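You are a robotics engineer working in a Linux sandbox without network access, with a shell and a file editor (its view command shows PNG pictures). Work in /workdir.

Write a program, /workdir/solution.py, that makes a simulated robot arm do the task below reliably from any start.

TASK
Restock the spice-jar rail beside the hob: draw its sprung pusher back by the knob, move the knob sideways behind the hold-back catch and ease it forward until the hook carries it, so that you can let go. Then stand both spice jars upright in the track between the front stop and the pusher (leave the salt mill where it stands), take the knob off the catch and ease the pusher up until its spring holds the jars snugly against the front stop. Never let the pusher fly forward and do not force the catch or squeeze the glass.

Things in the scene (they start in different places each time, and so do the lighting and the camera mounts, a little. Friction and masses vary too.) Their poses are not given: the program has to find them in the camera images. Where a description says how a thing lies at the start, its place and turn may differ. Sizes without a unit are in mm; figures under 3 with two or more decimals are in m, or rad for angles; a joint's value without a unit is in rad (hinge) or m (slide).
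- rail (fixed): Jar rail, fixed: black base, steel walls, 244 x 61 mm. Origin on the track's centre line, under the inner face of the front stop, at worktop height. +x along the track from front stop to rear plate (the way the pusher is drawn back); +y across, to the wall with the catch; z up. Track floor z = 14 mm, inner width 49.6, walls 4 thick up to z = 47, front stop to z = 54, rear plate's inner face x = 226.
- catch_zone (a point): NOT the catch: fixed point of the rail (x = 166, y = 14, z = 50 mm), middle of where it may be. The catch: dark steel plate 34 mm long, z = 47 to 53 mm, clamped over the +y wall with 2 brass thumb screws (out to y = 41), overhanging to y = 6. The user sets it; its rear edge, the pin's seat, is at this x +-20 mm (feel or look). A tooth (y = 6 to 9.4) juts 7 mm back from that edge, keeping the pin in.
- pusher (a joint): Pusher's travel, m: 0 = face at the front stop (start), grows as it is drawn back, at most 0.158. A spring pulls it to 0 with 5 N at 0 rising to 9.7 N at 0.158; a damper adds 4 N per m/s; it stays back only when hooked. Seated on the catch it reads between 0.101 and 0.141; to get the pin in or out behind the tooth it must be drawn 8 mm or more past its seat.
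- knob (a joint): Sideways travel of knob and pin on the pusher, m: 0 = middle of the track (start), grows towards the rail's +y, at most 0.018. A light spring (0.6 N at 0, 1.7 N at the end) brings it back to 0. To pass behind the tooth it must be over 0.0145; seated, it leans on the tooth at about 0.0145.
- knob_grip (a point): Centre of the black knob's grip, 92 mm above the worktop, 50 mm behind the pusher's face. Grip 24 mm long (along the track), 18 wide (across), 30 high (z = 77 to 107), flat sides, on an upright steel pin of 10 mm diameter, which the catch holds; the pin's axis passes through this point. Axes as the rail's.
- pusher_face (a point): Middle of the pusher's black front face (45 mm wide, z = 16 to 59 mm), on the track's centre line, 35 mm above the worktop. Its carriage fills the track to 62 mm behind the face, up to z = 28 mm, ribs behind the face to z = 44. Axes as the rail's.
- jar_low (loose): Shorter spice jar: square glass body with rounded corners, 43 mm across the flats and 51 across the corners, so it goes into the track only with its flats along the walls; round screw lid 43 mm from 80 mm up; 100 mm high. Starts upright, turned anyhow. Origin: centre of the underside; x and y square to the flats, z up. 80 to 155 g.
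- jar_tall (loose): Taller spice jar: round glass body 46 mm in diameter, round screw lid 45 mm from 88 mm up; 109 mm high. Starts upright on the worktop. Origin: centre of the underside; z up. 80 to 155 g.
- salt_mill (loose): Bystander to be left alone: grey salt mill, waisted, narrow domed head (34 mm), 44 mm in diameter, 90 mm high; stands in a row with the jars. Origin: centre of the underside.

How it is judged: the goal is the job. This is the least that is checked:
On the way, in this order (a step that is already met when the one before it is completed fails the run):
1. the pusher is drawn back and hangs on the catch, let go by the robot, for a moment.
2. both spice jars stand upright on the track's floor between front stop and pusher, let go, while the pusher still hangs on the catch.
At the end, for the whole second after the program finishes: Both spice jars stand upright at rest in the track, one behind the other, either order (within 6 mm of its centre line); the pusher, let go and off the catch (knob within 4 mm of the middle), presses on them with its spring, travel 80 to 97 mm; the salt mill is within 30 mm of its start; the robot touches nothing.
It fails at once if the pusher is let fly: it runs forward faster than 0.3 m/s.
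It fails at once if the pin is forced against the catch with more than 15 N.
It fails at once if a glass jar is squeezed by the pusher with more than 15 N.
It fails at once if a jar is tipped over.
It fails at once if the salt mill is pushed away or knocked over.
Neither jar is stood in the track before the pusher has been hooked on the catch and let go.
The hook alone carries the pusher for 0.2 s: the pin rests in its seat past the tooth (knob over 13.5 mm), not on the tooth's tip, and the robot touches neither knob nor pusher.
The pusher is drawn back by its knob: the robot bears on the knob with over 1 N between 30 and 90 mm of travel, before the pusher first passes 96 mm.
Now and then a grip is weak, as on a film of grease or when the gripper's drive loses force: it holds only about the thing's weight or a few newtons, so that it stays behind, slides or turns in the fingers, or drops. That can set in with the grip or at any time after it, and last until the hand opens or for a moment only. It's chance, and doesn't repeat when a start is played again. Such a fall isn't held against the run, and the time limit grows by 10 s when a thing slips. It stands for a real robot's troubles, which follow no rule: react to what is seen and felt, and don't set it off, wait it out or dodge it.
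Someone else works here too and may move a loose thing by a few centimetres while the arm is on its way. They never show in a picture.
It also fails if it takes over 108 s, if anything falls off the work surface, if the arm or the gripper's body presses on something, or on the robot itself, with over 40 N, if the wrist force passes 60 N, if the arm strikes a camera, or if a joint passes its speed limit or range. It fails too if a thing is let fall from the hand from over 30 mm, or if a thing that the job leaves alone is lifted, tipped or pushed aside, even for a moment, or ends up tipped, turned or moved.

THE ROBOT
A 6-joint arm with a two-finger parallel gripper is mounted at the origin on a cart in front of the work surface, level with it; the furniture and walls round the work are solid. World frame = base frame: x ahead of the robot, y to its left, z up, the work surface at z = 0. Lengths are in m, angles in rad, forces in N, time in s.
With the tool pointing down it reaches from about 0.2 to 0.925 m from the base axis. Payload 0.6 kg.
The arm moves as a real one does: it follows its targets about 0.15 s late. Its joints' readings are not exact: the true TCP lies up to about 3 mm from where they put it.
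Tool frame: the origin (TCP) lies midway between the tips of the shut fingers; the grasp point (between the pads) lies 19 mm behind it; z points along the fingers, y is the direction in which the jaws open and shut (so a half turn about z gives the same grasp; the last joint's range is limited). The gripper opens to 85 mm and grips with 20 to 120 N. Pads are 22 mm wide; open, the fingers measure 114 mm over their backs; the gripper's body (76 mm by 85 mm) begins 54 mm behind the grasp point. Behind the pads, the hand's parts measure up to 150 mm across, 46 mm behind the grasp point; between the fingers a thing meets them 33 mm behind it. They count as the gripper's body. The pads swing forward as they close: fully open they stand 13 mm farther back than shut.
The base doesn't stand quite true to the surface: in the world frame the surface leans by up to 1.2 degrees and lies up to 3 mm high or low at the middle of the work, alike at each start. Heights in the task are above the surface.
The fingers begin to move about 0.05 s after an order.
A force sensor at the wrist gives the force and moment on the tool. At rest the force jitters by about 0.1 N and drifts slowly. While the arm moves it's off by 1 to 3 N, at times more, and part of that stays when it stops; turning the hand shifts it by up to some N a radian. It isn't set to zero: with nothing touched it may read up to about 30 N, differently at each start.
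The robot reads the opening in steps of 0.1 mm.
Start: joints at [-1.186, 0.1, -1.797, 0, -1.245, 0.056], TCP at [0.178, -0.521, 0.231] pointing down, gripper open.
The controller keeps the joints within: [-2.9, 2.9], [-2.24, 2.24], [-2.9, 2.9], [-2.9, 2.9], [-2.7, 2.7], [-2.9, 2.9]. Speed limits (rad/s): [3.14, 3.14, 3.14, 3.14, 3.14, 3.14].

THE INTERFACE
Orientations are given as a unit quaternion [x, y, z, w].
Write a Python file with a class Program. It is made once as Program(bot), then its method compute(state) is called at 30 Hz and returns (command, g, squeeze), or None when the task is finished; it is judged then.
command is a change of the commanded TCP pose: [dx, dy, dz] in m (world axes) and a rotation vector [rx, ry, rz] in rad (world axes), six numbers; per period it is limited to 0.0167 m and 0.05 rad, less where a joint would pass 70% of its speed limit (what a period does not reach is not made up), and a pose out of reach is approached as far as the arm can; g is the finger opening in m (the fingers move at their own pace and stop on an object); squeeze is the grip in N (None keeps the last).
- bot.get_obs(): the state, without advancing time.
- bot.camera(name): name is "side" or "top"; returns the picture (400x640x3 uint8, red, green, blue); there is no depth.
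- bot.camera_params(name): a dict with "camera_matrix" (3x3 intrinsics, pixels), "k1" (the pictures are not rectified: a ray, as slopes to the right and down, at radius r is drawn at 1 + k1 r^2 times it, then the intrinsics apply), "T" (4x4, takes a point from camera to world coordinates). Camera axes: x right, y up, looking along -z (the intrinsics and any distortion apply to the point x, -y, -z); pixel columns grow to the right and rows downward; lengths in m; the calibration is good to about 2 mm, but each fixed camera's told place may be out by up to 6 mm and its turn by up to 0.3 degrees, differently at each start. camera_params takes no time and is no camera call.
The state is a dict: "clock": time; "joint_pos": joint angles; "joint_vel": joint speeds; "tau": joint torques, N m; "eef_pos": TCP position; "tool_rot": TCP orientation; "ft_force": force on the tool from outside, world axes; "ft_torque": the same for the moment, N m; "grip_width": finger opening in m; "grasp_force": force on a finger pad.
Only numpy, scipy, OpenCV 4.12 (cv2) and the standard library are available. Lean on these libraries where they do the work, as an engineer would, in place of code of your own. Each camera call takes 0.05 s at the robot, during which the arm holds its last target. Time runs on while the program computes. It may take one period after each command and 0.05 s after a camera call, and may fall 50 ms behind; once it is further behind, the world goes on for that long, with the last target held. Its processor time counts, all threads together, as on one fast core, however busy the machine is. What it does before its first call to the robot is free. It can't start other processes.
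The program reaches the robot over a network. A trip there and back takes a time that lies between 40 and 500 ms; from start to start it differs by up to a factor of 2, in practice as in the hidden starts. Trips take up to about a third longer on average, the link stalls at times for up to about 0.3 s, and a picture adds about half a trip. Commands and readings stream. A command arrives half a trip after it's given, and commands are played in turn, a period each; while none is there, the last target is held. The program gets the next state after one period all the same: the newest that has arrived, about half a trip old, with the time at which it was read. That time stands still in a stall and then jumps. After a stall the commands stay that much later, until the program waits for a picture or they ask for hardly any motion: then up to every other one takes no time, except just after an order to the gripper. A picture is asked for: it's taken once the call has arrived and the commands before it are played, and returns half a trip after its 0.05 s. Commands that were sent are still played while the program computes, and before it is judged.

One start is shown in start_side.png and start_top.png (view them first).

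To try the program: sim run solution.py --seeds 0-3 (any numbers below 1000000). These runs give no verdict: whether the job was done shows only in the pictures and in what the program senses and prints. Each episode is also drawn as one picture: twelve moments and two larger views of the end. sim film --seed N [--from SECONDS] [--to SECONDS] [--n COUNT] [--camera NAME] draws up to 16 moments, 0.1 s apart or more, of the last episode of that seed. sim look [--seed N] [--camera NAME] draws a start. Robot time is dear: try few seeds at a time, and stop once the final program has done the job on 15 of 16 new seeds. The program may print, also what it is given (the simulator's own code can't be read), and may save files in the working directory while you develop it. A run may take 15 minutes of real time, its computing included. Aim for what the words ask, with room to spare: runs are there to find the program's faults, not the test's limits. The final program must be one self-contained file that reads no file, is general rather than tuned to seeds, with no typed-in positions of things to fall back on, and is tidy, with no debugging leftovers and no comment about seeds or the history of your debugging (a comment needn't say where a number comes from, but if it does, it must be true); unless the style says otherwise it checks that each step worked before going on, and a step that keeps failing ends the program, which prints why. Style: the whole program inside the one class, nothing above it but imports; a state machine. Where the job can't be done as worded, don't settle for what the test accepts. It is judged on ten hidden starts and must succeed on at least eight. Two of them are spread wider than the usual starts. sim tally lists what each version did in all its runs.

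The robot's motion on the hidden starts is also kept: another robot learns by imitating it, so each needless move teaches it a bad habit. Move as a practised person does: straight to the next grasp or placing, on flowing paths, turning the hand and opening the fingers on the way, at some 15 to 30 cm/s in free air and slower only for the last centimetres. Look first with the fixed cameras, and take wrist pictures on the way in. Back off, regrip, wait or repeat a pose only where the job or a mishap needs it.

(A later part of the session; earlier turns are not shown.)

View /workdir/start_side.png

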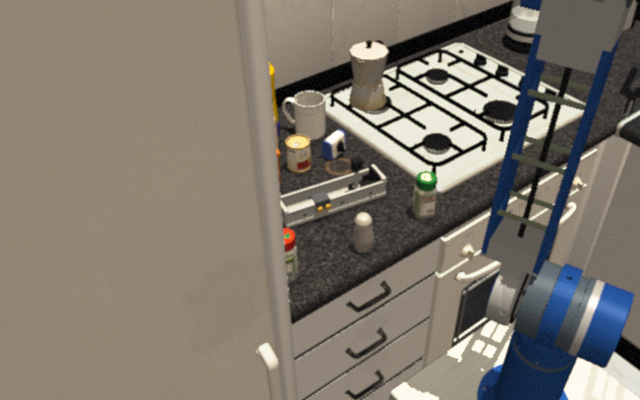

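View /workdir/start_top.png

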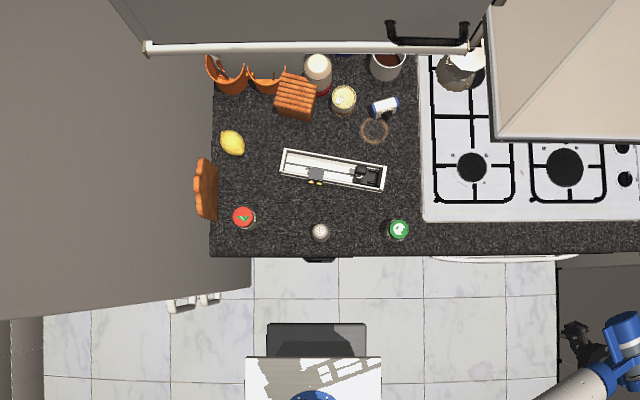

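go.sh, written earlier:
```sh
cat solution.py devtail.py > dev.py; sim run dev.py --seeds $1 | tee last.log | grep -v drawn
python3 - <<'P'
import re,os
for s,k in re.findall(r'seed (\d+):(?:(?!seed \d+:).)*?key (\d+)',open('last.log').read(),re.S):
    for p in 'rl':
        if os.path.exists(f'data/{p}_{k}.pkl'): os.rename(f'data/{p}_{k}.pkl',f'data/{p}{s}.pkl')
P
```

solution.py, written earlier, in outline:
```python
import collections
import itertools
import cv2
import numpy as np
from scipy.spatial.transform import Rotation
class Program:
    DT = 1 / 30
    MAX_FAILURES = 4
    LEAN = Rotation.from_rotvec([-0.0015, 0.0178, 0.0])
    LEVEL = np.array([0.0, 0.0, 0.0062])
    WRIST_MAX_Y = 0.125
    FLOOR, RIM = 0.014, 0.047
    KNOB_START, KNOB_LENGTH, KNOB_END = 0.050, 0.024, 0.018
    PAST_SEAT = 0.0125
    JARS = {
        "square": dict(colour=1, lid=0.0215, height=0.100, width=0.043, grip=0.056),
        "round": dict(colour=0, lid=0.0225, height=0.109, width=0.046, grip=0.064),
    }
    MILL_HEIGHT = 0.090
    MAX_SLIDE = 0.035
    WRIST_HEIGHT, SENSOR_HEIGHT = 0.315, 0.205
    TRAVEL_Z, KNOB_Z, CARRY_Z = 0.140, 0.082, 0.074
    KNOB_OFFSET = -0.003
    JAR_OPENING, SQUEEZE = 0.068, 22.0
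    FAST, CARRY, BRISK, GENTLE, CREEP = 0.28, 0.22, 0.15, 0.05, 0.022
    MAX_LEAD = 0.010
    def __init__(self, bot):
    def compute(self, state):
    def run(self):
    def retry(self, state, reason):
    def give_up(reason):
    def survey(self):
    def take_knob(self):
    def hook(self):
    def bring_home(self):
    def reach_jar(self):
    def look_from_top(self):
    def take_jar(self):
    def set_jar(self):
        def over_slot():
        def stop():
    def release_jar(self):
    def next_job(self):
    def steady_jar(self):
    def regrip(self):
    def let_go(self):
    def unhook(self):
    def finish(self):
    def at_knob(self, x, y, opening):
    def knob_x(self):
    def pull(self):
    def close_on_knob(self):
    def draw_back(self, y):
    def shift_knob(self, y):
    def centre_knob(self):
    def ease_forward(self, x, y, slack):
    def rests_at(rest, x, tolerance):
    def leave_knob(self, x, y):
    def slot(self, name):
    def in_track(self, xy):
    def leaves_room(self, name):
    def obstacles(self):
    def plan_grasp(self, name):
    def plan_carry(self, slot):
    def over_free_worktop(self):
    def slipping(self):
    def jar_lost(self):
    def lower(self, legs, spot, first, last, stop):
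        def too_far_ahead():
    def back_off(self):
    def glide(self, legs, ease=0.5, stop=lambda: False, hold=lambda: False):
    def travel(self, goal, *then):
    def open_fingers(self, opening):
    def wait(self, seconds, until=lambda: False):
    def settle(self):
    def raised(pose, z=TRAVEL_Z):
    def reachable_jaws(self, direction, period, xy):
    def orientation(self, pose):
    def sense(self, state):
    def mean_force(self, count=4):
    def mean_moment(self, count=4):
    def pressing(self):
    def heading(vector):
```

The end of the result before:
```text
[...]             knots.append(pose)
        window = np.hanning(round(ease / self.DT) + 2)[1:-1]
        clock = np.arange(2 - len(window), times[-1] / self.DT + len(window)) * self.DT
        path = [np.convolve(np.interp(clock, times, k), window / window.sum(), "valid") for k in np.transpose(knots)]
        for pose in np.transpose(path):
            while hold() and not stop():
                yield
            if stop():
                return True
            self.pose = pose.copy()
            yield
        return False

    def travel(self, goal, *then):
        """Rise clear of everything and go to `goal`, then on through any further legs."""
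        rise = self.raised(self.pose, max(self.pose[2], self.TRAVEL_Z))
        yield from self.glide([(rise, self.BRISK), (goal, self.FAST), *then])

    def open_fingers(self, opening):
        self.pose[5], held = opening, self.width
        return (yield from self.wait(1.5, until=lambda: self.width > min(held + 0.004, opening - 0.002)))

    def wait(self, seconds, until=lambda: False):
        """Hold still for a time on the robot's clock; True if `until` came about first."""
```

```bash
cd /workdir && python3 - <<'E'
import cv2,glob,numpy as np
fs=sorted(glob.glob('pics/film_83_500*.png')+glob.glob('pics/film_91_50*.png'),key=lambda f:f[-8:])
print(len(fs), cv2.imread(fs[0]).shape)
E
sim tally | tail -20
```

View /workdir/pics/film_83_5001.png

```text
16 (1125, 1200, 3)
versions 1-1: 4 runs
version 2, grab.py: 16 runs, on seeds 4-19; peak wrist force 0 N, highest fall 0 mm, largest shift of a thing to be left alone 0 mm
version 3, ex1.py: 1 runs, on seeds 3; peak wrist force 21 N, highest fall 0 mm, largest shift of a thing to be left alone 0 mm
version 4, ex2.py: 8 runs, on seeds 0-2,4,9,11,13,16; peak wrist force 32 N, highest fall 0 mm, largest shift of a thing to be left alone 0 mm
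version 5, ex3.py: 1 runs, on seeds 5; peak wrist force 1 N, highest fall 0 mm, largest shift of a thing to be left alone 0 mm
version 6, dev.py: 3 runs, on seeds 0-2; peak wrist force 13 N, highest fall 0 mm, largest shift of a thing to be left alone 0 mm
version 7, dev.py: 6 runs, on seeds 4,8-9,13,18-19; peak wrist force 57 N, highest fall 1 mm, largest shift of a thing to be left alone 148 mm
version 8, dev.py: 8 runs, on seeds 3,5-8,10-12; peak wrist force 14 N, highest fall 0 mm, largest shift of a thing to be left alone 0 mm
version 9, dev.py: 6 runs, on seeds 0-2,4,9,11; peak wrist force 31 N, highest fall 14 mm, largest shift of a thing to be left alone 0 mm
version 10, dev.py: 8 runs, on seeds 4,17,19-24; peak wrist force 15 N, highest fall 0 mm, largest shift of a thing to be left alone 0 mm
version 11, dev.py: 8 runs, on seeds 24,1037,1040,1065,1076,1120,1178,1190; peak wrist force 18 N, highest fall 0 mm, largest shift of a thing to be left alone 0 mm
version 12, dev.py: 6 runs, on seeds 0-2,4,9,19; peak wrist force 27 N, highest fall 2 mm, largest shift of a thing to be left alone 0 mm
version 13, solution.py as it stands: 16 runs, on seeds 5000-5015; peak wrist force 20 N, highest fall 0 mm, largest shift of a thing to be left alone 0 mm
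```

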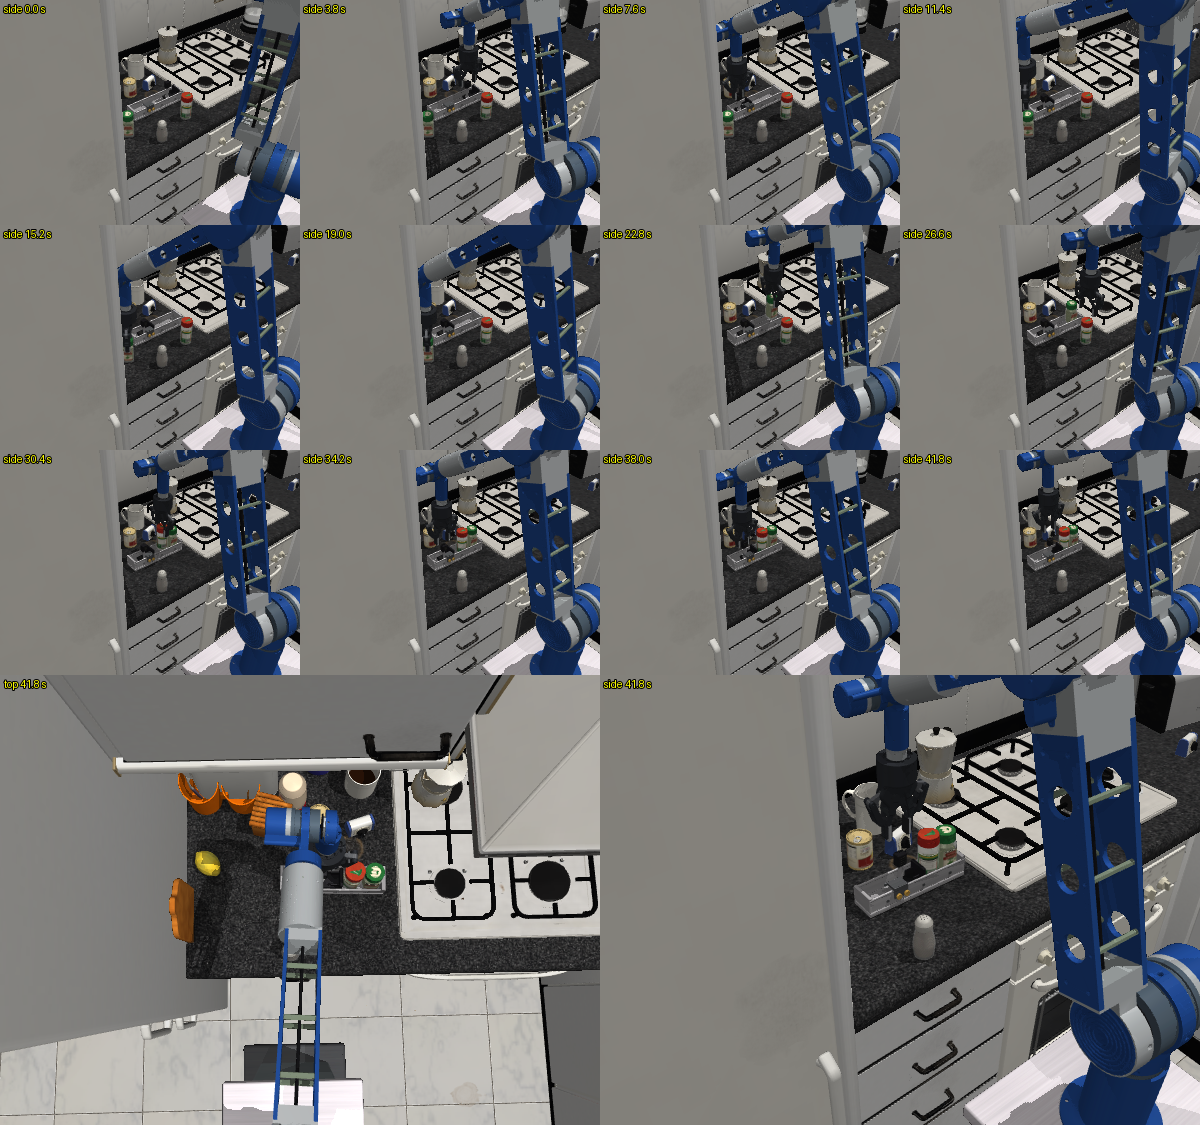

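```bash
cd /workdir && python3 - <<'E'
import cv2,glob,numpy as np
fs=sorted(glob.glob('pics/film_83_500*.png')+glob.glob('pics/film_91_50*.png'),key=lambda f:f[-8:])
tiles=[]
for f in fs:
    im=cv2.imread(f)
    t=cv2.resize(im[675+90:675+330,600+200:600+460],None,fx=1.5,fy=1.5,interpolation=cv2.INTER_CUBIC)
    cv2.putText(t,f[-8:-4],(5,20),0,0.7,(0,255,255),2)
    tiles.append(t)
cv2.imwrite('pics/ends.png',np.vstack([np.hstack(tiles[i:i+4]) for i in range(0,16,4)]))
E
ls -lt *.log pics/film_*| head -90; cat go.sh; grep -l "148" *.log 2>/dev/null; grep -rn -E "stopped|fell|shift|pushed" /tmp/bash_jobs.$UID/*/stdout 2>/dev/null | grep -v "def \|self\.\|version" | cut -c1-260 | head -30
```

View /workdir/pics/ends.png

```text
-rw-r--r-- 1 agent agent   2774 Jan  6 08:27 f2.log
-rw-r--r-- 1 agent agent 924903 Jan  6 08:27 pics/film_91_5015.png
-rw-r--r-- 1 agent agent 858655 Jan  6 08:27 pics/film_91_5014.png
-rw-r--r-- 1 agent agent 822674 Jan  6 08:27 pics/film_91_5013.png
-rw-r--r-- 1 agent agent 941279 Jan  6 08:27 pics/film_91_5012.png
-rw-r--r-- 1 agent agent 894573 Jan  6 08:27 pics/film_91_5011.png
-rw-r--r-- 1 agent agent 914693 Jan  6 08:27 pics/film_91_5010.png
-rw-r--r-- 1 agent agent 959064 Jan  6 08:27 pics/film_91_5009.png
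-rw-r--r-- 1 agent agent 922853 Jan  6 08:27 pics/film_91_5008.png
-rw-r--r-- 1 agent agent   2821 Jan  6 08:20 f1.log
-rw-r--r-- 1 agent agent 880178 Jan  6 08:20 pics/film_83_5007.png
-rw-r--r-- 1 agent agent 886629 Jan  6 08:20 pics/film_83_5006.png
-rw-r--r-- 1 agent agent 900314 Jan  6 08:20 pics/film_83_5005.png
-rw-r--r-- 1 agent agent 939067 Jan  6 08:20 pics/film_83_5004.png
-rw-r--r-- 1 agent agent 868615 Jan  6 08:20 pics/film_83_5003.png
-rw-r--r-- 1 agent agent 869496 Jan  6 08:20 pics/film_83_5002.png
-rw-r--r-- 1 agent agent 894077 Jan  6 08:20 pics/film_83_5001.png
-rw-r--r-- 1 agent agent 936949 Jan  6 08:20 pics/film_83_5000.png
-rw-r--r-- 1 agent agent  12670 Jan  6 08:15 last.log
-rw-r--r-- 1 agent agent 878115 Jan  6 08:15 pics/film_75_19.png
-rw-r--r-- 1 agent agent 905880 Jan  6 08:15 pics/film_75_9.png
-rw-r--r-- 1 agent agent 949784 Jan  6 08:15 pics/film_75_4.png
-rw-r--r-- 1 agent agent 890526 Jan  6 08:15 pics/film_75_2.png
-rw-r--r-- 1 agent agent 855485 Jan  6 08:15 pics/film_75_1.png
-rw-r--r-- 1 agent agent 845067 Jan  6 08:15 pics/film_75_0.png
-rw-r--r-- 1 agent agent 921094 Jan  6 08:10 pics/film_69_1190.png
-rw-r--r-- 1 agent agent 886662 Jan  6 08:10 pics/film_69_1178.png
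-rw-r--r-- 1 agent agent 874126 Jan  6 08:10 pics/film_69_1120.png
-rw-r--r-- 1 agent agent 905002 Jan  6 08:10 pics/film_69_1076.png
-rw-r--r-- 1 agent agent 873827 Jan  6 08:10 pics/film_69_1065.png
-rw-r--r-- 1 agent agent 930241 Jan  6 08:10 pics/film_69_1040.png
-rw-r--r-- 1 agent agent 828079 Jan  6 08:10 pics/film_69_1037.png
-rw-r--r-- 1 agent agent 913963 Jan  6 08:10 pics/film_69_24.png
-rw-r--r-- 1 agent agent 715840 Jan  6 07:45 pics/film_61_24.png
-rw-r--r-- 1 agent agent 922558 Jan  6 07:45 pics/film_61_23.png
-rw-r--r-- 1 agent agent 958689 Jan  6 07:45 pics/film_61_22.png
-rw-r--r-- 1 agent agent 847362 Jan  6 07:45 pics/film_61_21.png
-rw-r--r-- 1 agent agent 818540 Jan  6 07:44 pics/film_61_20.png
-rw-r--r-- 1 agent agent 875865 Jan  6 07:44 pics/film_61_19.png
-rw-r--r-- 1 agent agent 892764 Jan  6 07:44 pics/film_61_17.png
-rw-r--r-- 1 agent agent 940407 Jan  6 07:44 pics/film_61_4.png
-rw-r--r-- 1 agent agent 856490 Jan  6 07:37 pics/film_53_11.png
-rw-r--r-- 1 agent agent 901615 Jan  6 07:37 pics/film_53_9.png
-rw-r--r-- 1 agent agent 945054 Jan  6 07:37 pics/film_53_4.png
-rw-r--r-- 1 agent agent 889306 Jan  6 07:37 pics/film_53_2.png
-rw-r--r-- 1 agent agent 848679 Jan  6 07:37 pics/film_53_1.png
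-rw-r--r-- 1 agent agent 829298 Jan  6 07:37 pics/film_53_0.png
-rw-r--r-- 1 agent agent 867592 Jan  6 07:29 pics/film_47_12.png
-rw-r--r-- 1 agent agent 861288 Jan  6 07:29 pics/film_47_11.png
-rw-r--r-- 1 agent agent 856379 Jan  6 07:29 pics/film_47_10.png
-rw-r--r-- 1 agent agent 917127 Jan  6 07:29 pics/film_47_8.png
-rw-r--r-- 1 agent agent 921994 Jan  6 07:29 pics/film_47_7.png
-rw-r--r-- 1 agent agent 942788 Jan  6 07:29 pics/film_47_6.png
-rw-r--r-- 1 agent agent 914674 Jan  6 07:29 pics/film_47_5.png
-rw-r--r-- 1 agent agent 821467 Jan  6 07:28 pics/film_47_3.png
-rw-r--r-- 1 agent agent 884543 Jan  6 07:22 pics/film_39_19.png
-rw-r--r-- 1 agent agent 863849 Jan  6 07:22 pics/film_39_18.png
-rw-r--r-- 1 agent agent 835245 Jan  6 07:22 pics/film_39_13.png
-rw-r--r-- 1 agent agent 904078 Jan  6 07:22 pics/film_39_9.png
-rw-r--r-- 1 agent agent 913403 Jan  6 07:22 pics/film_39_8.png
-rw-r--r-- 1 agent agent 933245 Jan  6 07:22 pics/film_39_4.png
-rw-r--r-- 1 agent agent 890700 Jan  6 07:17 pics/film_33_2.png
-rw-r--r-- 1 agent agent 852444 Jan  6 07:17 pics/film_33_1.png
-rw-r--r-- 1 agent agent 845326 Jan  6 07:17 pics/film_33_0.png
-rw-r--r-- 1 agent agent 840599 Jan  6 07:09 pics/film_30_5.png
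-rw-r--r-- 1 agent agent 867129 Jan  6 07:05 pics/film_29_16.png
-rw-r--r-- 1 agent agent 779239 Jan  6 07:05 pics/film_29_13.png
-rw-r--r-- 1 agent agent 828382 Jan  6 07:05 pics/film_29_11.png
-rw-r--r-- 1 agent agent 903085 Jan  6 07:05 pics/film_29_9.png
-rw-r--r-- 1 agent agent 889989 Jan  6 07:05 pics/film_29_4.png
-rw-r--r-- 1 agent agent 843423 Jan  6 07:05 pics/film_29_2.png
-rw-r--r-- 1 agent agent 807974 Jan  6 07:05 pics/film_29_1.png
-rw-r--r-- 1 agent agent 794026 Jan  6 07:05 pics/film_29_0.png
-rw-r--r-- 1 agent agent 820837 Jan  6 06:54 pics/film_21_3.png
-rw-r--r-- 1 agent agent   2628 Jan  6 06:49 g.log
cat solution.py devtail.py $2 > dev.py; sim run dev.py --seeds $1 > last.log
python3 - <<'P'
import re,os
for s,k in re.findall(r'seed (\d+):(?:(?!seed \d+:).)*?key (\d+)',open('last.log').read(),re.S):
    for p in 'rl':
        if os.path.exists(f'data/{p}_{k}.pkl'): os.rename(f'data/{p}_{k}.pkl',f'data/{p}{s}.pkl')
P
python3 summ.py
```

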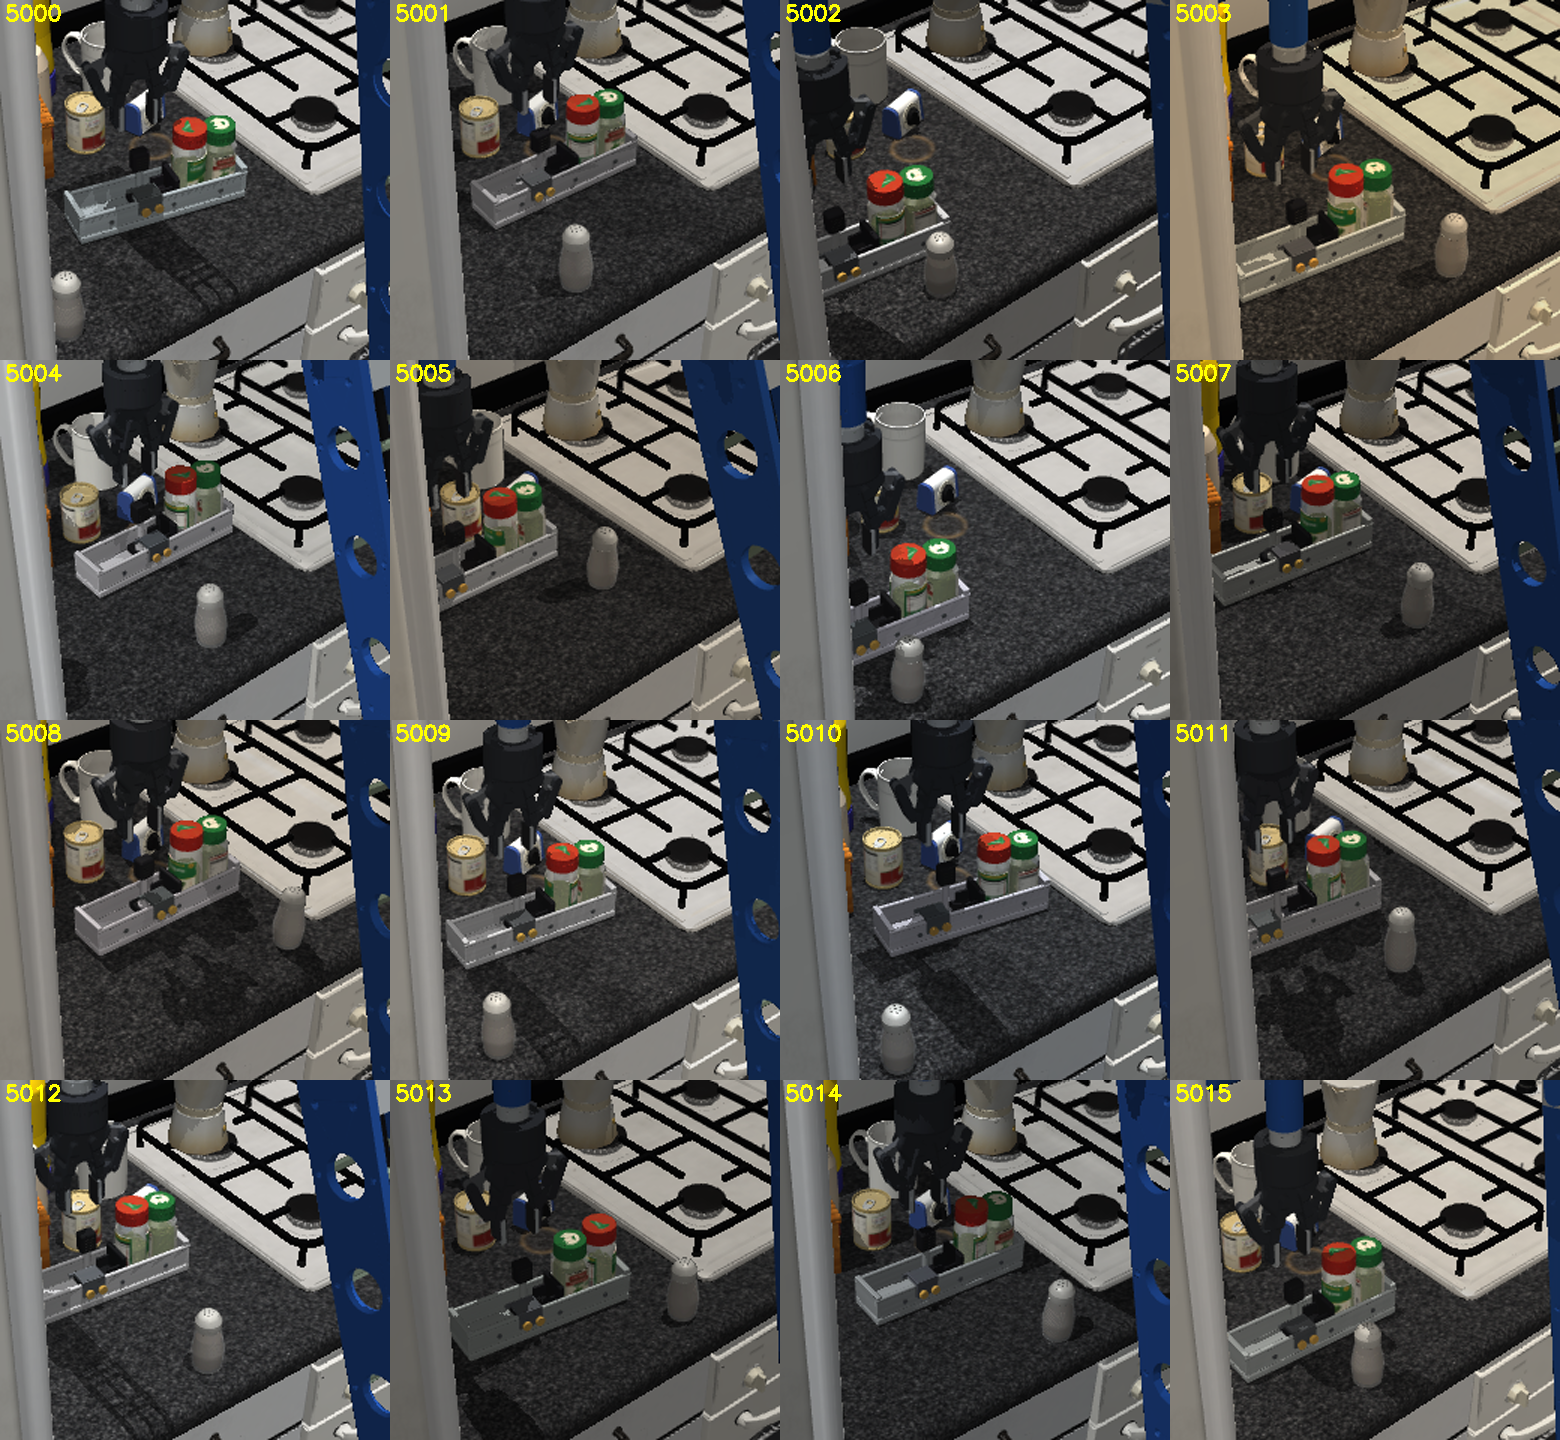

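```bash
cd /workdir && python3 - <<'E'
import cv2,glob,numpy as np
rows=[]
for s in (4,8,9,13,18,19):
    im=cv2.imread(f'pics/film_39_{s}.png')
    a=cv2.resize(im[0:170,100:230],(260,340),interpolation=cv2.INTER_CUBIC)
    b=im[675:675+340,600+200:600+460]
    c=im[675:675+340,150:450]
    r=np.hstack([a,b,c]).copy(); cv2.putText(r,str(s),(5,40),0,0.8,(0,255,255),2); rows.append(r)
cv2.imwrite('pics/v7.png',np.vstack([np.hstack(rows[i:i+2]) for i in range(0,6,2)]))
E
cat faults.py | head -70; cat summ.py
```

View /workdir/pics/v7.png

```text

Dev=Program
class Program(Dev):
    done=False;fake=False
    def once(s,key):
        if s.key==key and not s.done: s.done=True;print('   corr FAULT');return True
    def set_jar(s):
        if s.to_do==['round'] and s.once('358313'): s.rail[:2]+=.0035*s.across[:2]
        return (yield from Dev.set_jar(s))
    def jar_lost(s):
        if s.step.__name__=='set_jar' and abs(s.in_rail(s.tcp)[1])<.003 and s.tcp[2]-s.held_at<.026 and s.once('358024'): s.fake=True
        return s.fake or Dev.jar_lost(s)
    def let_go(s):
        s.fake=False
        return (yield from Dev.let_go(s))
    def slipping(s):
        if s.step.__name__=='set_jar' and np.linalg.norm((s.pose-s.grasp)[:2])>.04 and s.once('340040'): s.held_width+=.001
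        return Dev.slipping(s)
    def hook(s):
        if s.once('360164'): s.KNOB_END=.007
        r=yield from Dev.hook(s)
        if s.once('344720'): s.to_do.reverse()
        return r
    def bring_home(s):
        s.KNOB_END=.018
        return (yield from Dev.bring_home(s))
    def take_jar(s):
        if s.once('332586'):
            s.seen_late=False;s.grasp[:2]+=.028*np.array([np.cos(s.grasp[3]),np.sin(s.grasp[3])])
        return (yield from Dev.take_jar(s))
import re,sys
from tr import *
t=open('last.log').read()
for b in re.split(r'(?m)^(?=seed \d+:)',t)[1:]:
    s=re.match(r'seed (\d+)',b)[1];ls=b.split('\n')
    print(ls[0],re.sub(r'.*limit\): ','',ls[1]))
    print('    ',' | '.join(l.strip() for l in ls[2:] if re.search('corr|rest|JAR1|carry|Done|Giv|Try|edge|Error|Trace',l) ).replace('corr along','').replace('Done: the pusher holds both jars against the front stop.','DONE'))
    try: L=load(s)
    except Exception: continue
    ev=[]
    for i,l in enumerate(L):
        if i>25 and all(m['pose'][5]==0 for m in L[i-22:i+1]) and l['grasp_force']<15: ev.append((l['tag'],round(l['clock'],1)))
    if ev: print('     WEAK',ev[0],ev[-1])
```

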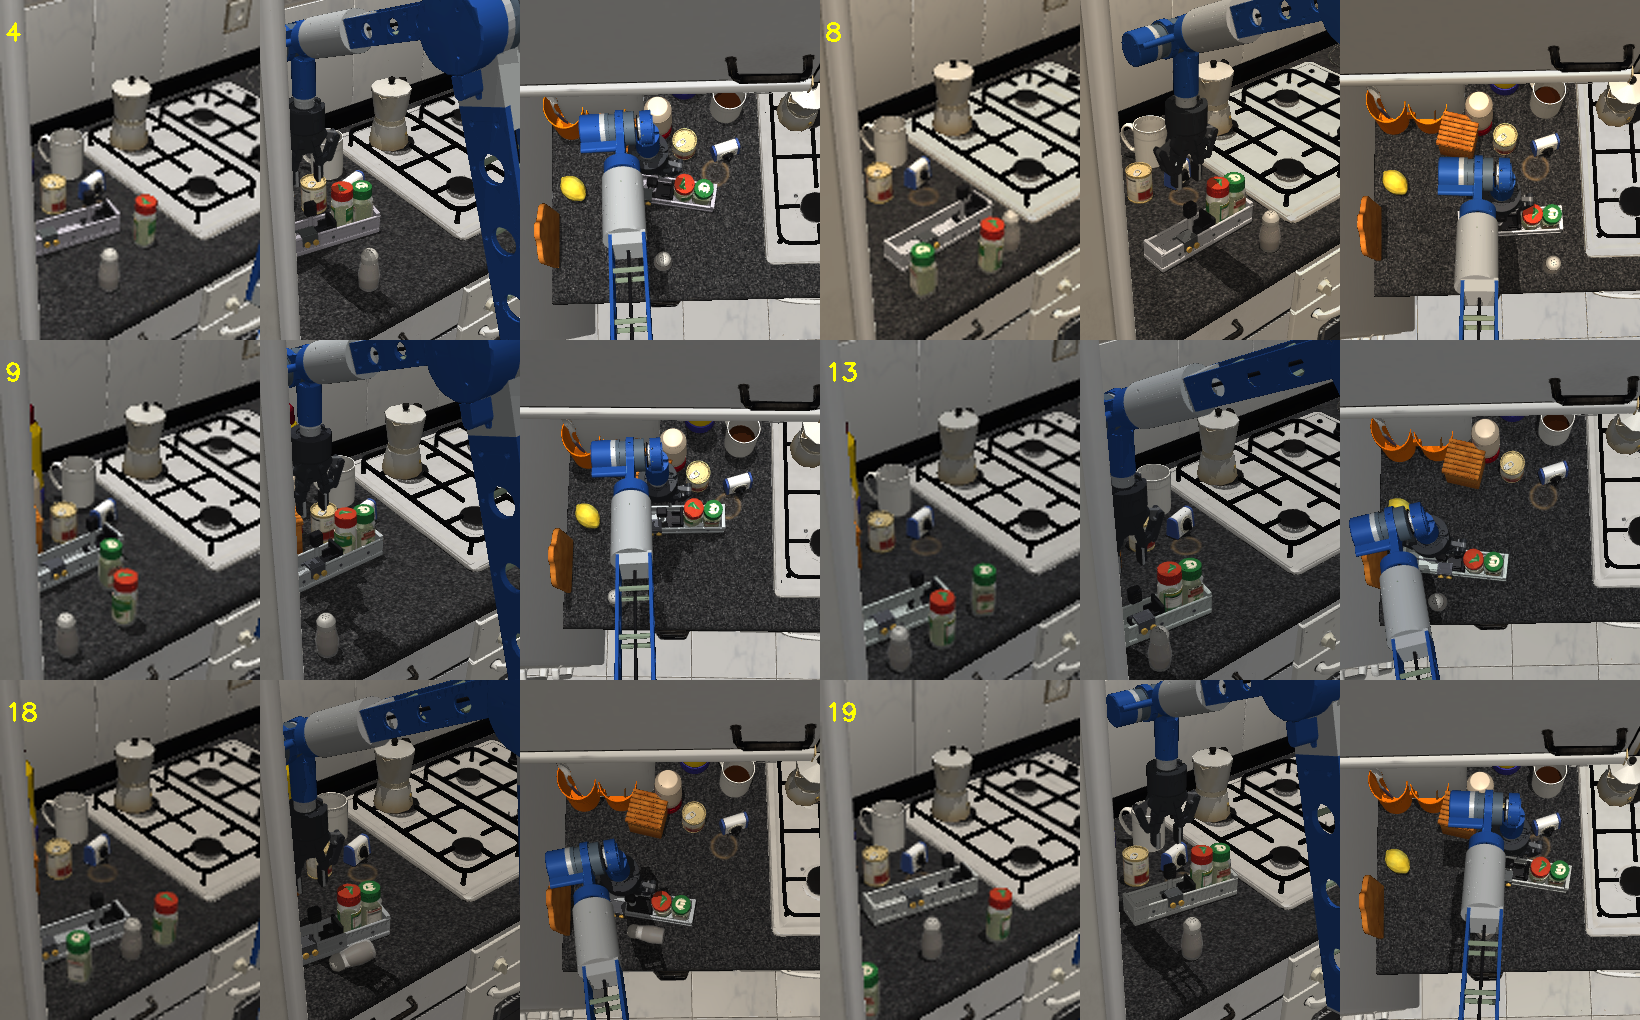

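```bash
cd /workdir && sim film --seed 18 --from 11 --to 22 --n 16; cat tr.py; cat devtail.py; ls -l data/*18.pkl
```

View /workdir/pics/film_39_18.png

```text
picture: /workdir/pics/part_2_18.png
import pickle,sys,numpy as np
np.set_printoptions(precision=1,suppress=True,linewidth=200)
def load(s):
    f=open(f'data/l{s}.pkl','rb');L=[]
    try:
        while 1:L+=pickle.load(f)
    except EOFError: return L
if __name__=='__main__':
    L=load(sys.argv[1]);a,b=float(sys.argv[2]),float(sys.argv[3]);n=int(sys.argv[4]);f0=L[0]['f']
    for l in [l for l in L if a<=l['clock']<=b][::n]:
        r=l['rail'];c,s=np.cos(r[2]),np.sin(r[2]);M=np.array([[c,s,0],[-s,c,0],[0,0,1]]);o=np.r_[r[:2],0]
        print('%.2f %-9s'%(l['clock'],(l['tag'] or '')[:9]),M@(l['pose'][:3]-o)*1e3,M@(l['tcp']-o)*1e3,'%.0f %.1f %.1f'%(l['pose'][5]*1e3,l['grip_width']*1e3,l['grasp_force']),M@(l['f']-f0))


import pickle, time
Base = Program
class Program(Base):
    def __init__(s, bot):
        Base.__init__(s, bot); s.log=[]; s.pics=[]; s.last=None; s.key=None; s.n=0
    def dump(s):
        pickle.dump((s.log,s.pics,s.rail,s.seat,s.places),open('/workdir/data/r_%s.pkl'%s.key,'wb'))
    def compute(s, st):
        r=Base.compute(s,st)
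        name=s.step.__name__ if s.step else None
        if not hasattr(s,'rail'): return r
        if name!=s.last:
            s.last=name
            print('%.1f %s  rail xy %s z %.1f w %.1f seat %.1f'%(s.state['clock'],name,(np.array(s.in_rail(s.tcp))*1e3).round(1),s.tcp[2]*1e3,s.width*1e3,s.seat*1e3))
        s.log.append(dict(s.state,tcp=s.tcp,f=s.history[-1][1],m=s.history[-1][2],pose=s.pose.copy(),tag=name,rail=s.rail.copy()))
        if s.n%5==0:
            pickle.dump(s.log[-5:],s.fh);s.fh.flush()
        s.n+=1
        if r is None: s.dump()
        return r
    def look(s,c):
        v=Base.look(s,c)
        if s.key is None:
            s.key='%06d'%(abs(s.bot.camera_params('top')['T'][0,3])*1e6);print('key',s.key)
            s.fh=open('/workdir/data/l_%s.pkl'%s.key,'wb')
        s.pics.append(dict(v,image=v['image'].astype(np.uint8),t=s.state['clock'],tcp=s.tcp,q=s.state['joint_pos']))
        return v
    def correct_cameras(s,o):
        print('   corr along %.1f across %.1f'%(o@s.along[:2]*1e3,o@s.across[:2]*1e3));Base.correct_cameras(s,o)
    def find_lid(s,v,n,near,span,g=0.):
        xy,sc=Base.find_lid(s,v,n,near,span,g);print('   lid',v['camera'],n,'%.2f'%sc,((xy-s.places.get(n,0))*1e3).round(1));return xy,sc
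    def find_mill(s,v):
        xy=Base.find_mill(s,v);print('   mill',None if xy is None else ((xy-s.places.get('mill',0))*1e3).round(1));return xy
    def rests_at(s,rest,x,t):
        print('   rest',None if rest is None else ((np.array(rest)-x)*1e3).round(1));return Base.rests_at(rest,x,t)
    def plan_carry(s,slot):
        r=Base.plan_carry(s,slot);print('   carry legs',len(r),'z %.0f'%(1e3*(r[0][0][2]-s.held_at)),'jaws %.0f -> %.0f pitch %.2f'%(np.degrees(s.pose[3]),np.degrees(slot[3]),slot[4]));return r
-rw-r--r-- 1 agent agent  814442 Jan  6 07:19 data/l18.pkl
-rw-r--r-- 1 agent agent 6151528 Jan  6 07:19 data/r18.pkl
-rw-r--r-- 1 agent agent 1537472 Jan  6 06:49 data/s018.pkl
```

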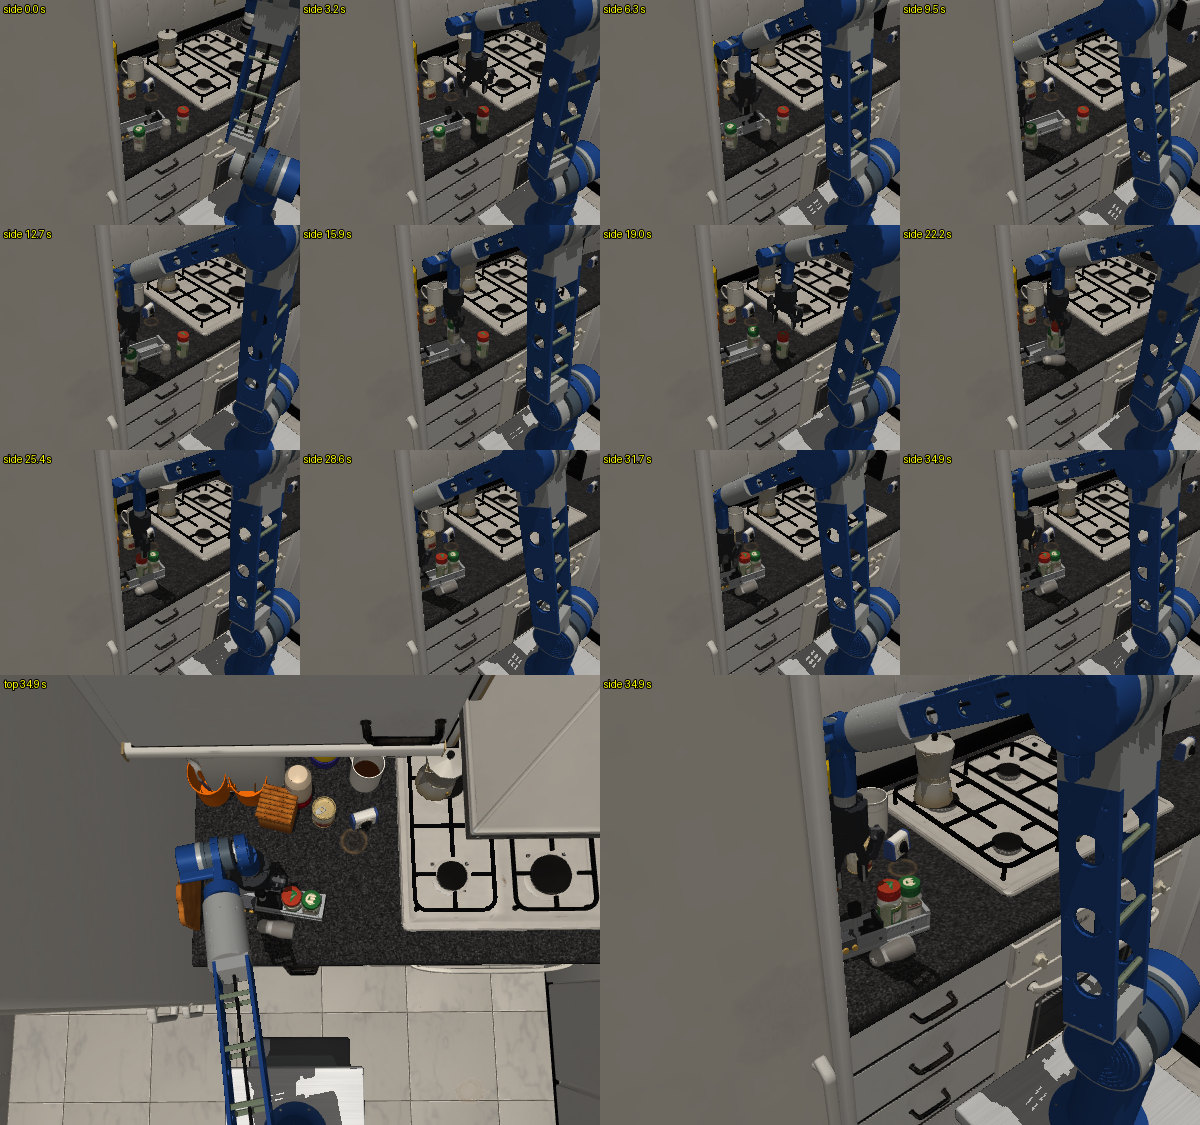

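```bash
cd /workdir && python3 - <<'E'
import pickle,numpy as np,cv2
from solution import Program
log,pics,rail,seat,places=pickle.load(open('data/r18.pkl','rb'))
print(rail,seat,places)
p=Program(None)
for v in pics:
    if v['camera']=='top':
        v=dict(v,image=v['image'].astype(np.float32))
        if not hasattr(p,'rail'): print(p.find_rail(v),p.rail)
        m=p.find_mill(v); print(v['t'],m, None if m is None else np.array(p.in_rail(m))*1e3)
cv2.imwrite('pics/cur.png',cv2.resize(pics[0]['image'][120:330,160:420,::-1],None,fx=4,fy=4,interpolation=cv2.INTER_CUBIC))
E
python3 tr.py 18 19 23 3; cat an10.py
```

View /workdir/pics/cur.png

```text
[ 0.51920183 -0.06315818  1.39282827] 0.18949702506209826 {'square': array([ 0.52436901, -0.03673863]), 'round': array([0.53325002, 0.01297914]), 'mill': array([ 0.36413575, -0.07794029])}
True [ 0.52195383 -0.05677628  1.39376419]
0.225 [ 0.44370096 -0.02855416] [14. 82.]
4.675 [ 0.44728622 -0.03122734] [12. 78.]
9.9583 [0.5854792  0.25287599] [316.  -8.]
17.3417 [0.45546079 0.2415971 ] [282. 118.]
19.03 take_jar  [-61.3  74.3 139.9] [-61.1  72.7 142.3] 68 68.0 0.0 [-0.9 -3.2 -0. ]
19.13 take_jar  [-61.3  74.3 137.3] [-61.5  73.3 141.9] 68 68.0 0.0 [-1.1 -3.4 -0.1]
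19.24 take_jar  [-61.3  74.3 128. ] [-61.6  73.6 141.6] 68 68.0 0.0 [-0.5 -3.3  0.1]
19.34 take_jar  [-61.3  74.3 114.3] [-61.6  73.7 141.4] 68 68.0 0.0 [-0.8 -3.2  0.2]
19.42 take_jar  [-61.3  74.3 100.3] [-61.7  73.6 140.7] 68 68.0 0.0 [-0.7 -3.1  0.5]
19.54 take_jar  [-61.3  74.3  86.3] [-61.7  73.3 134.2] 68 68.0 0.0 [-1.5 -4.5  0.7]
19.62 take_jar  [-61.3  74.3  73.3] [-61.7  73.5 124.9] 68 68.0 0.0 [-1.3 -3.7  0.7]
19.74 take_jar  [-61.3  74.3  65.6] [-61.8  74.1 108.8] 68 68.0 0.0 [-1.6 -4.6  0.7]
19.84 take_jar  [-61.3  74.3  64. ] [-61.8  74.3  94.7] 68 68.0 0.0 [-0.7 -2.6  0.5]
19.93 take_jar  [-61.3  74.3  64. ] [-61.8  74.4  82.3] 68 68.0 0.0 [-1.1 -3.3  0.6]
20.04 take_jar  [-61.3  74.3  64. ] [-61.9  74.8  70.8] 0 68.0 0.0 [-0.5 -2.9 -0.1]
20.13 take_jar  [-61.3  74.3  64. ] [-61.9  74.8  66.3] 0 68.0 0.0 [-1.  -3.4  0. ]
20.23 take_jar  [-61.3  74.3  64. ] [-61.9  74.2  65.4] 0 68.0 0.0 [-1.  -3.2  0.1]
20.30 take_jar  [-61.3  74.3  64. ] [-61.9  73.9  65.4] 0 65.6 0.0 [-1.  -3.5  0. ]
20.41 take_jar  [-61.3  74.3  64. ] [-61.9  73.7  65.4] 0 50.0 0.0 [-0.6 -3.2  0.2]
20.54 take_jar  [-61.3  74.3  64. ] [-61.9  73.4  65.5] 0 44.5 21.8 [-0.2 -3.4  5.1]
20.63 set_jar   [-61.3  74.3  64.2] [-61.9  73.4  65.5] 0 44.5 21.8 [-0.3 -3.2  5. ]
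20.73 set_jar   [-61.3  74.3  66.3] [-61.9  73.4  65.5] 0 44.5 21.8 [-0.2 -3.3  5. ]
20.83 set_jar   [-61.3  74.3  73.3] [-61.9  73.4  65.5] 0 44.5 21.8 [-0.2 -3.2  4.9]
20.93 set_jar   [-61.3  74.3  85.2] [-61.9  73.4  65.5] 0 44.5 21.8 [-0.2 -3.2  5.1]
21.01 set_jar   [-61.3  74.3  99. ] [-61.9  73.6  65.6] 0 44.5 22.2 [-0.1 -4.5  1.7]
21.14 set_jar   [-61.3  74.3 113. ] [-62.   76.5  68.7] 0 44.5 22.6 [-1.2 -3.2 -2. ]
21.24 set_jar   [-60.6  74.3 126.5] [-62.   76.3  78. ] 0 44.5 22.6 [-1.  -2.6 -1.1]
21.32 set_jar   [-55.1  73.7 137. ] [-62.1  75.1  89.2] 0 44.5 22.6 [-0.2 -2.3 -0.1]
21.44 set_jar   [-41.5  72.3 142.3] [-62.2  74.1 106.1] 0 44.5 22.6 [-2.7 -3.4 -1.6]
21.53 set_jar   [-21.5  70.2 143.5] [-62.1  73.9 118.8] 0 44.5 22.7 [-1.3 -3.3 -0.3]
21.63 set_jar   [  0.4  68.  143.5] [-59.3  73.4 131.1] 0 44.5 22.7 [-2.2 -3.2 -0.7]
21.73 set_jar   [ 22.3  65.7 143.5] [-51.7  72.4 139.1] 0 44.5 22.7 [-1.9 -2.4 -1.5]
21.83 set_jar   [ 43.9  63.3 143.5] [-35.3  70.6 143.7] 0 44.5 22.6 [-2.  -4.  -1.5]
21.93 set_jar   [ 62.6  58.2 143.5] [-15.4  68.5 145.5] 0 44.5 22.7 [ 0.2 -3.  -1.6]
22.02 set_jar   [ 74.   46.4 143.5] [  2.5  66.6 145.8] 0 44.5 22.7 [-1.5 -3.6 -1.6]
22.14 set_jar   [ 77.7  28.4 143.2] [ 29.8  63.9 145.8] 0 44.5 22.7 [-4.  -3.2 -0.8]
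22.23 set_jar   [ 78.   11.5 141. ] [ 48.4  60.6 145.8] 0 44.5 22.6 [-1.7 -2.7 -1.2]
22.32 set_jar   [ 78.    2.5 135.2] [ 63.2  53.8 145.9] 0 44.5 22.6 [-0.7 -2.5 -2.1]
22.44 set_jar   [ 78.    0.1 126.9] [ 73.7  37.8 146. ] 0 44.5 22.6 [ 0.7 -2.   0.4]
22.51 set_jar   [ 78.    0.  119.8] [ 76.4  26.4 145.5] 0 44.5 22.6 [-0.4 -2.9  0.4]
22.62 set_jar   [ 78.    0.  115.7] [ 78.   10.8 142.1] 0 44.5 22.6 [-1.2 -3.7 -0.8]
22.73 set_jar   [ 78.    0.  113.4] [ 77.9   2.4 133.8] 0 44.5 22.6 [-1.3 -3.  -1.2]
22.83 set_jar   [ 78.    0.  111.5] [ 77.6   0.4 125.9] 0 44.5 22.6 [-1.7 -2.7 -1.6]
22.91 set_jar   [ 78.    0.  109.6] [ 77.5   0.1 121.3] 0 44.5 22.6 [-1.4 -2.8 -1.4]
from off import *
import glob,sys
pp=dict(D[0]['top_p']);pp['T']=np.mean([d['top_p']['T'] for d in D],0)
u,_,vt=np.linalg.svd(pp['T'][:3,:3]);pp['T'][:3,:3]=u@vt
class P(Program):
    def fit(s,*a):
        r=Program.fit(s,*a);s.sc=r[1];s.nf=getattr(s,'nf',0)+1;return r
R=[];N=[]
for f in sorted(glob.glob('looks/t*.png')):
    d=dict(top=cv2.imread(f)[:,:,::-1].copy(),top_p=pp,st=D[0]['st']);p=P(Bot(d));top=p.look('top')
    t=time.process_time();ok=p.find_rail(top);t=time.process_time()-t
    if not ok: print(f,'NO RAIL');continue
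    r=[p.sc*100,p.nf,t*100,p.seat*1e3,np.degrees(p.rail[2]),*p.rail[:2]*1e3]
    xy=[]
    for n in p.JARS:
        a,sc=p.find_lid(top,n,None,.006);r+=[sc*100,*(np.array(p.in_rail(a))*1e3),a[1]*1e3];xy.append(a)
    m=p.find_mill(top);r+=[p.sc*100]
    if m is None: print(f,'NO MILL',p.sc);m=np.zeros(2)
    r+=[*(np.array(p.in_rail(m))*1e3)]+[np.linalg.norm(a-b)*1e3 for a,b in ((xy[0],xy[1]),(xy[0],m),(xy[1],m))]
    R.append(r);N.append(f)
R=np.array(R);pickle.dump((N,R),open('stat.pkl','wb'))
for i,n in enumerate('railscore nfits ms/10 seat yaw x y sq_score sq_x sq_y sq_Y rd_score rd_x rd_y rd_Y mill_score m_x m_y d_jj d_sm d_rm'.split()):
    o=R[:,i].argsort();print('%-10s'%n,np.percentile(R[:,i],[0,2,10,50,90,98,100]),[N[k][7:-4] for k in (*o[:3],*o[-3:])])
```

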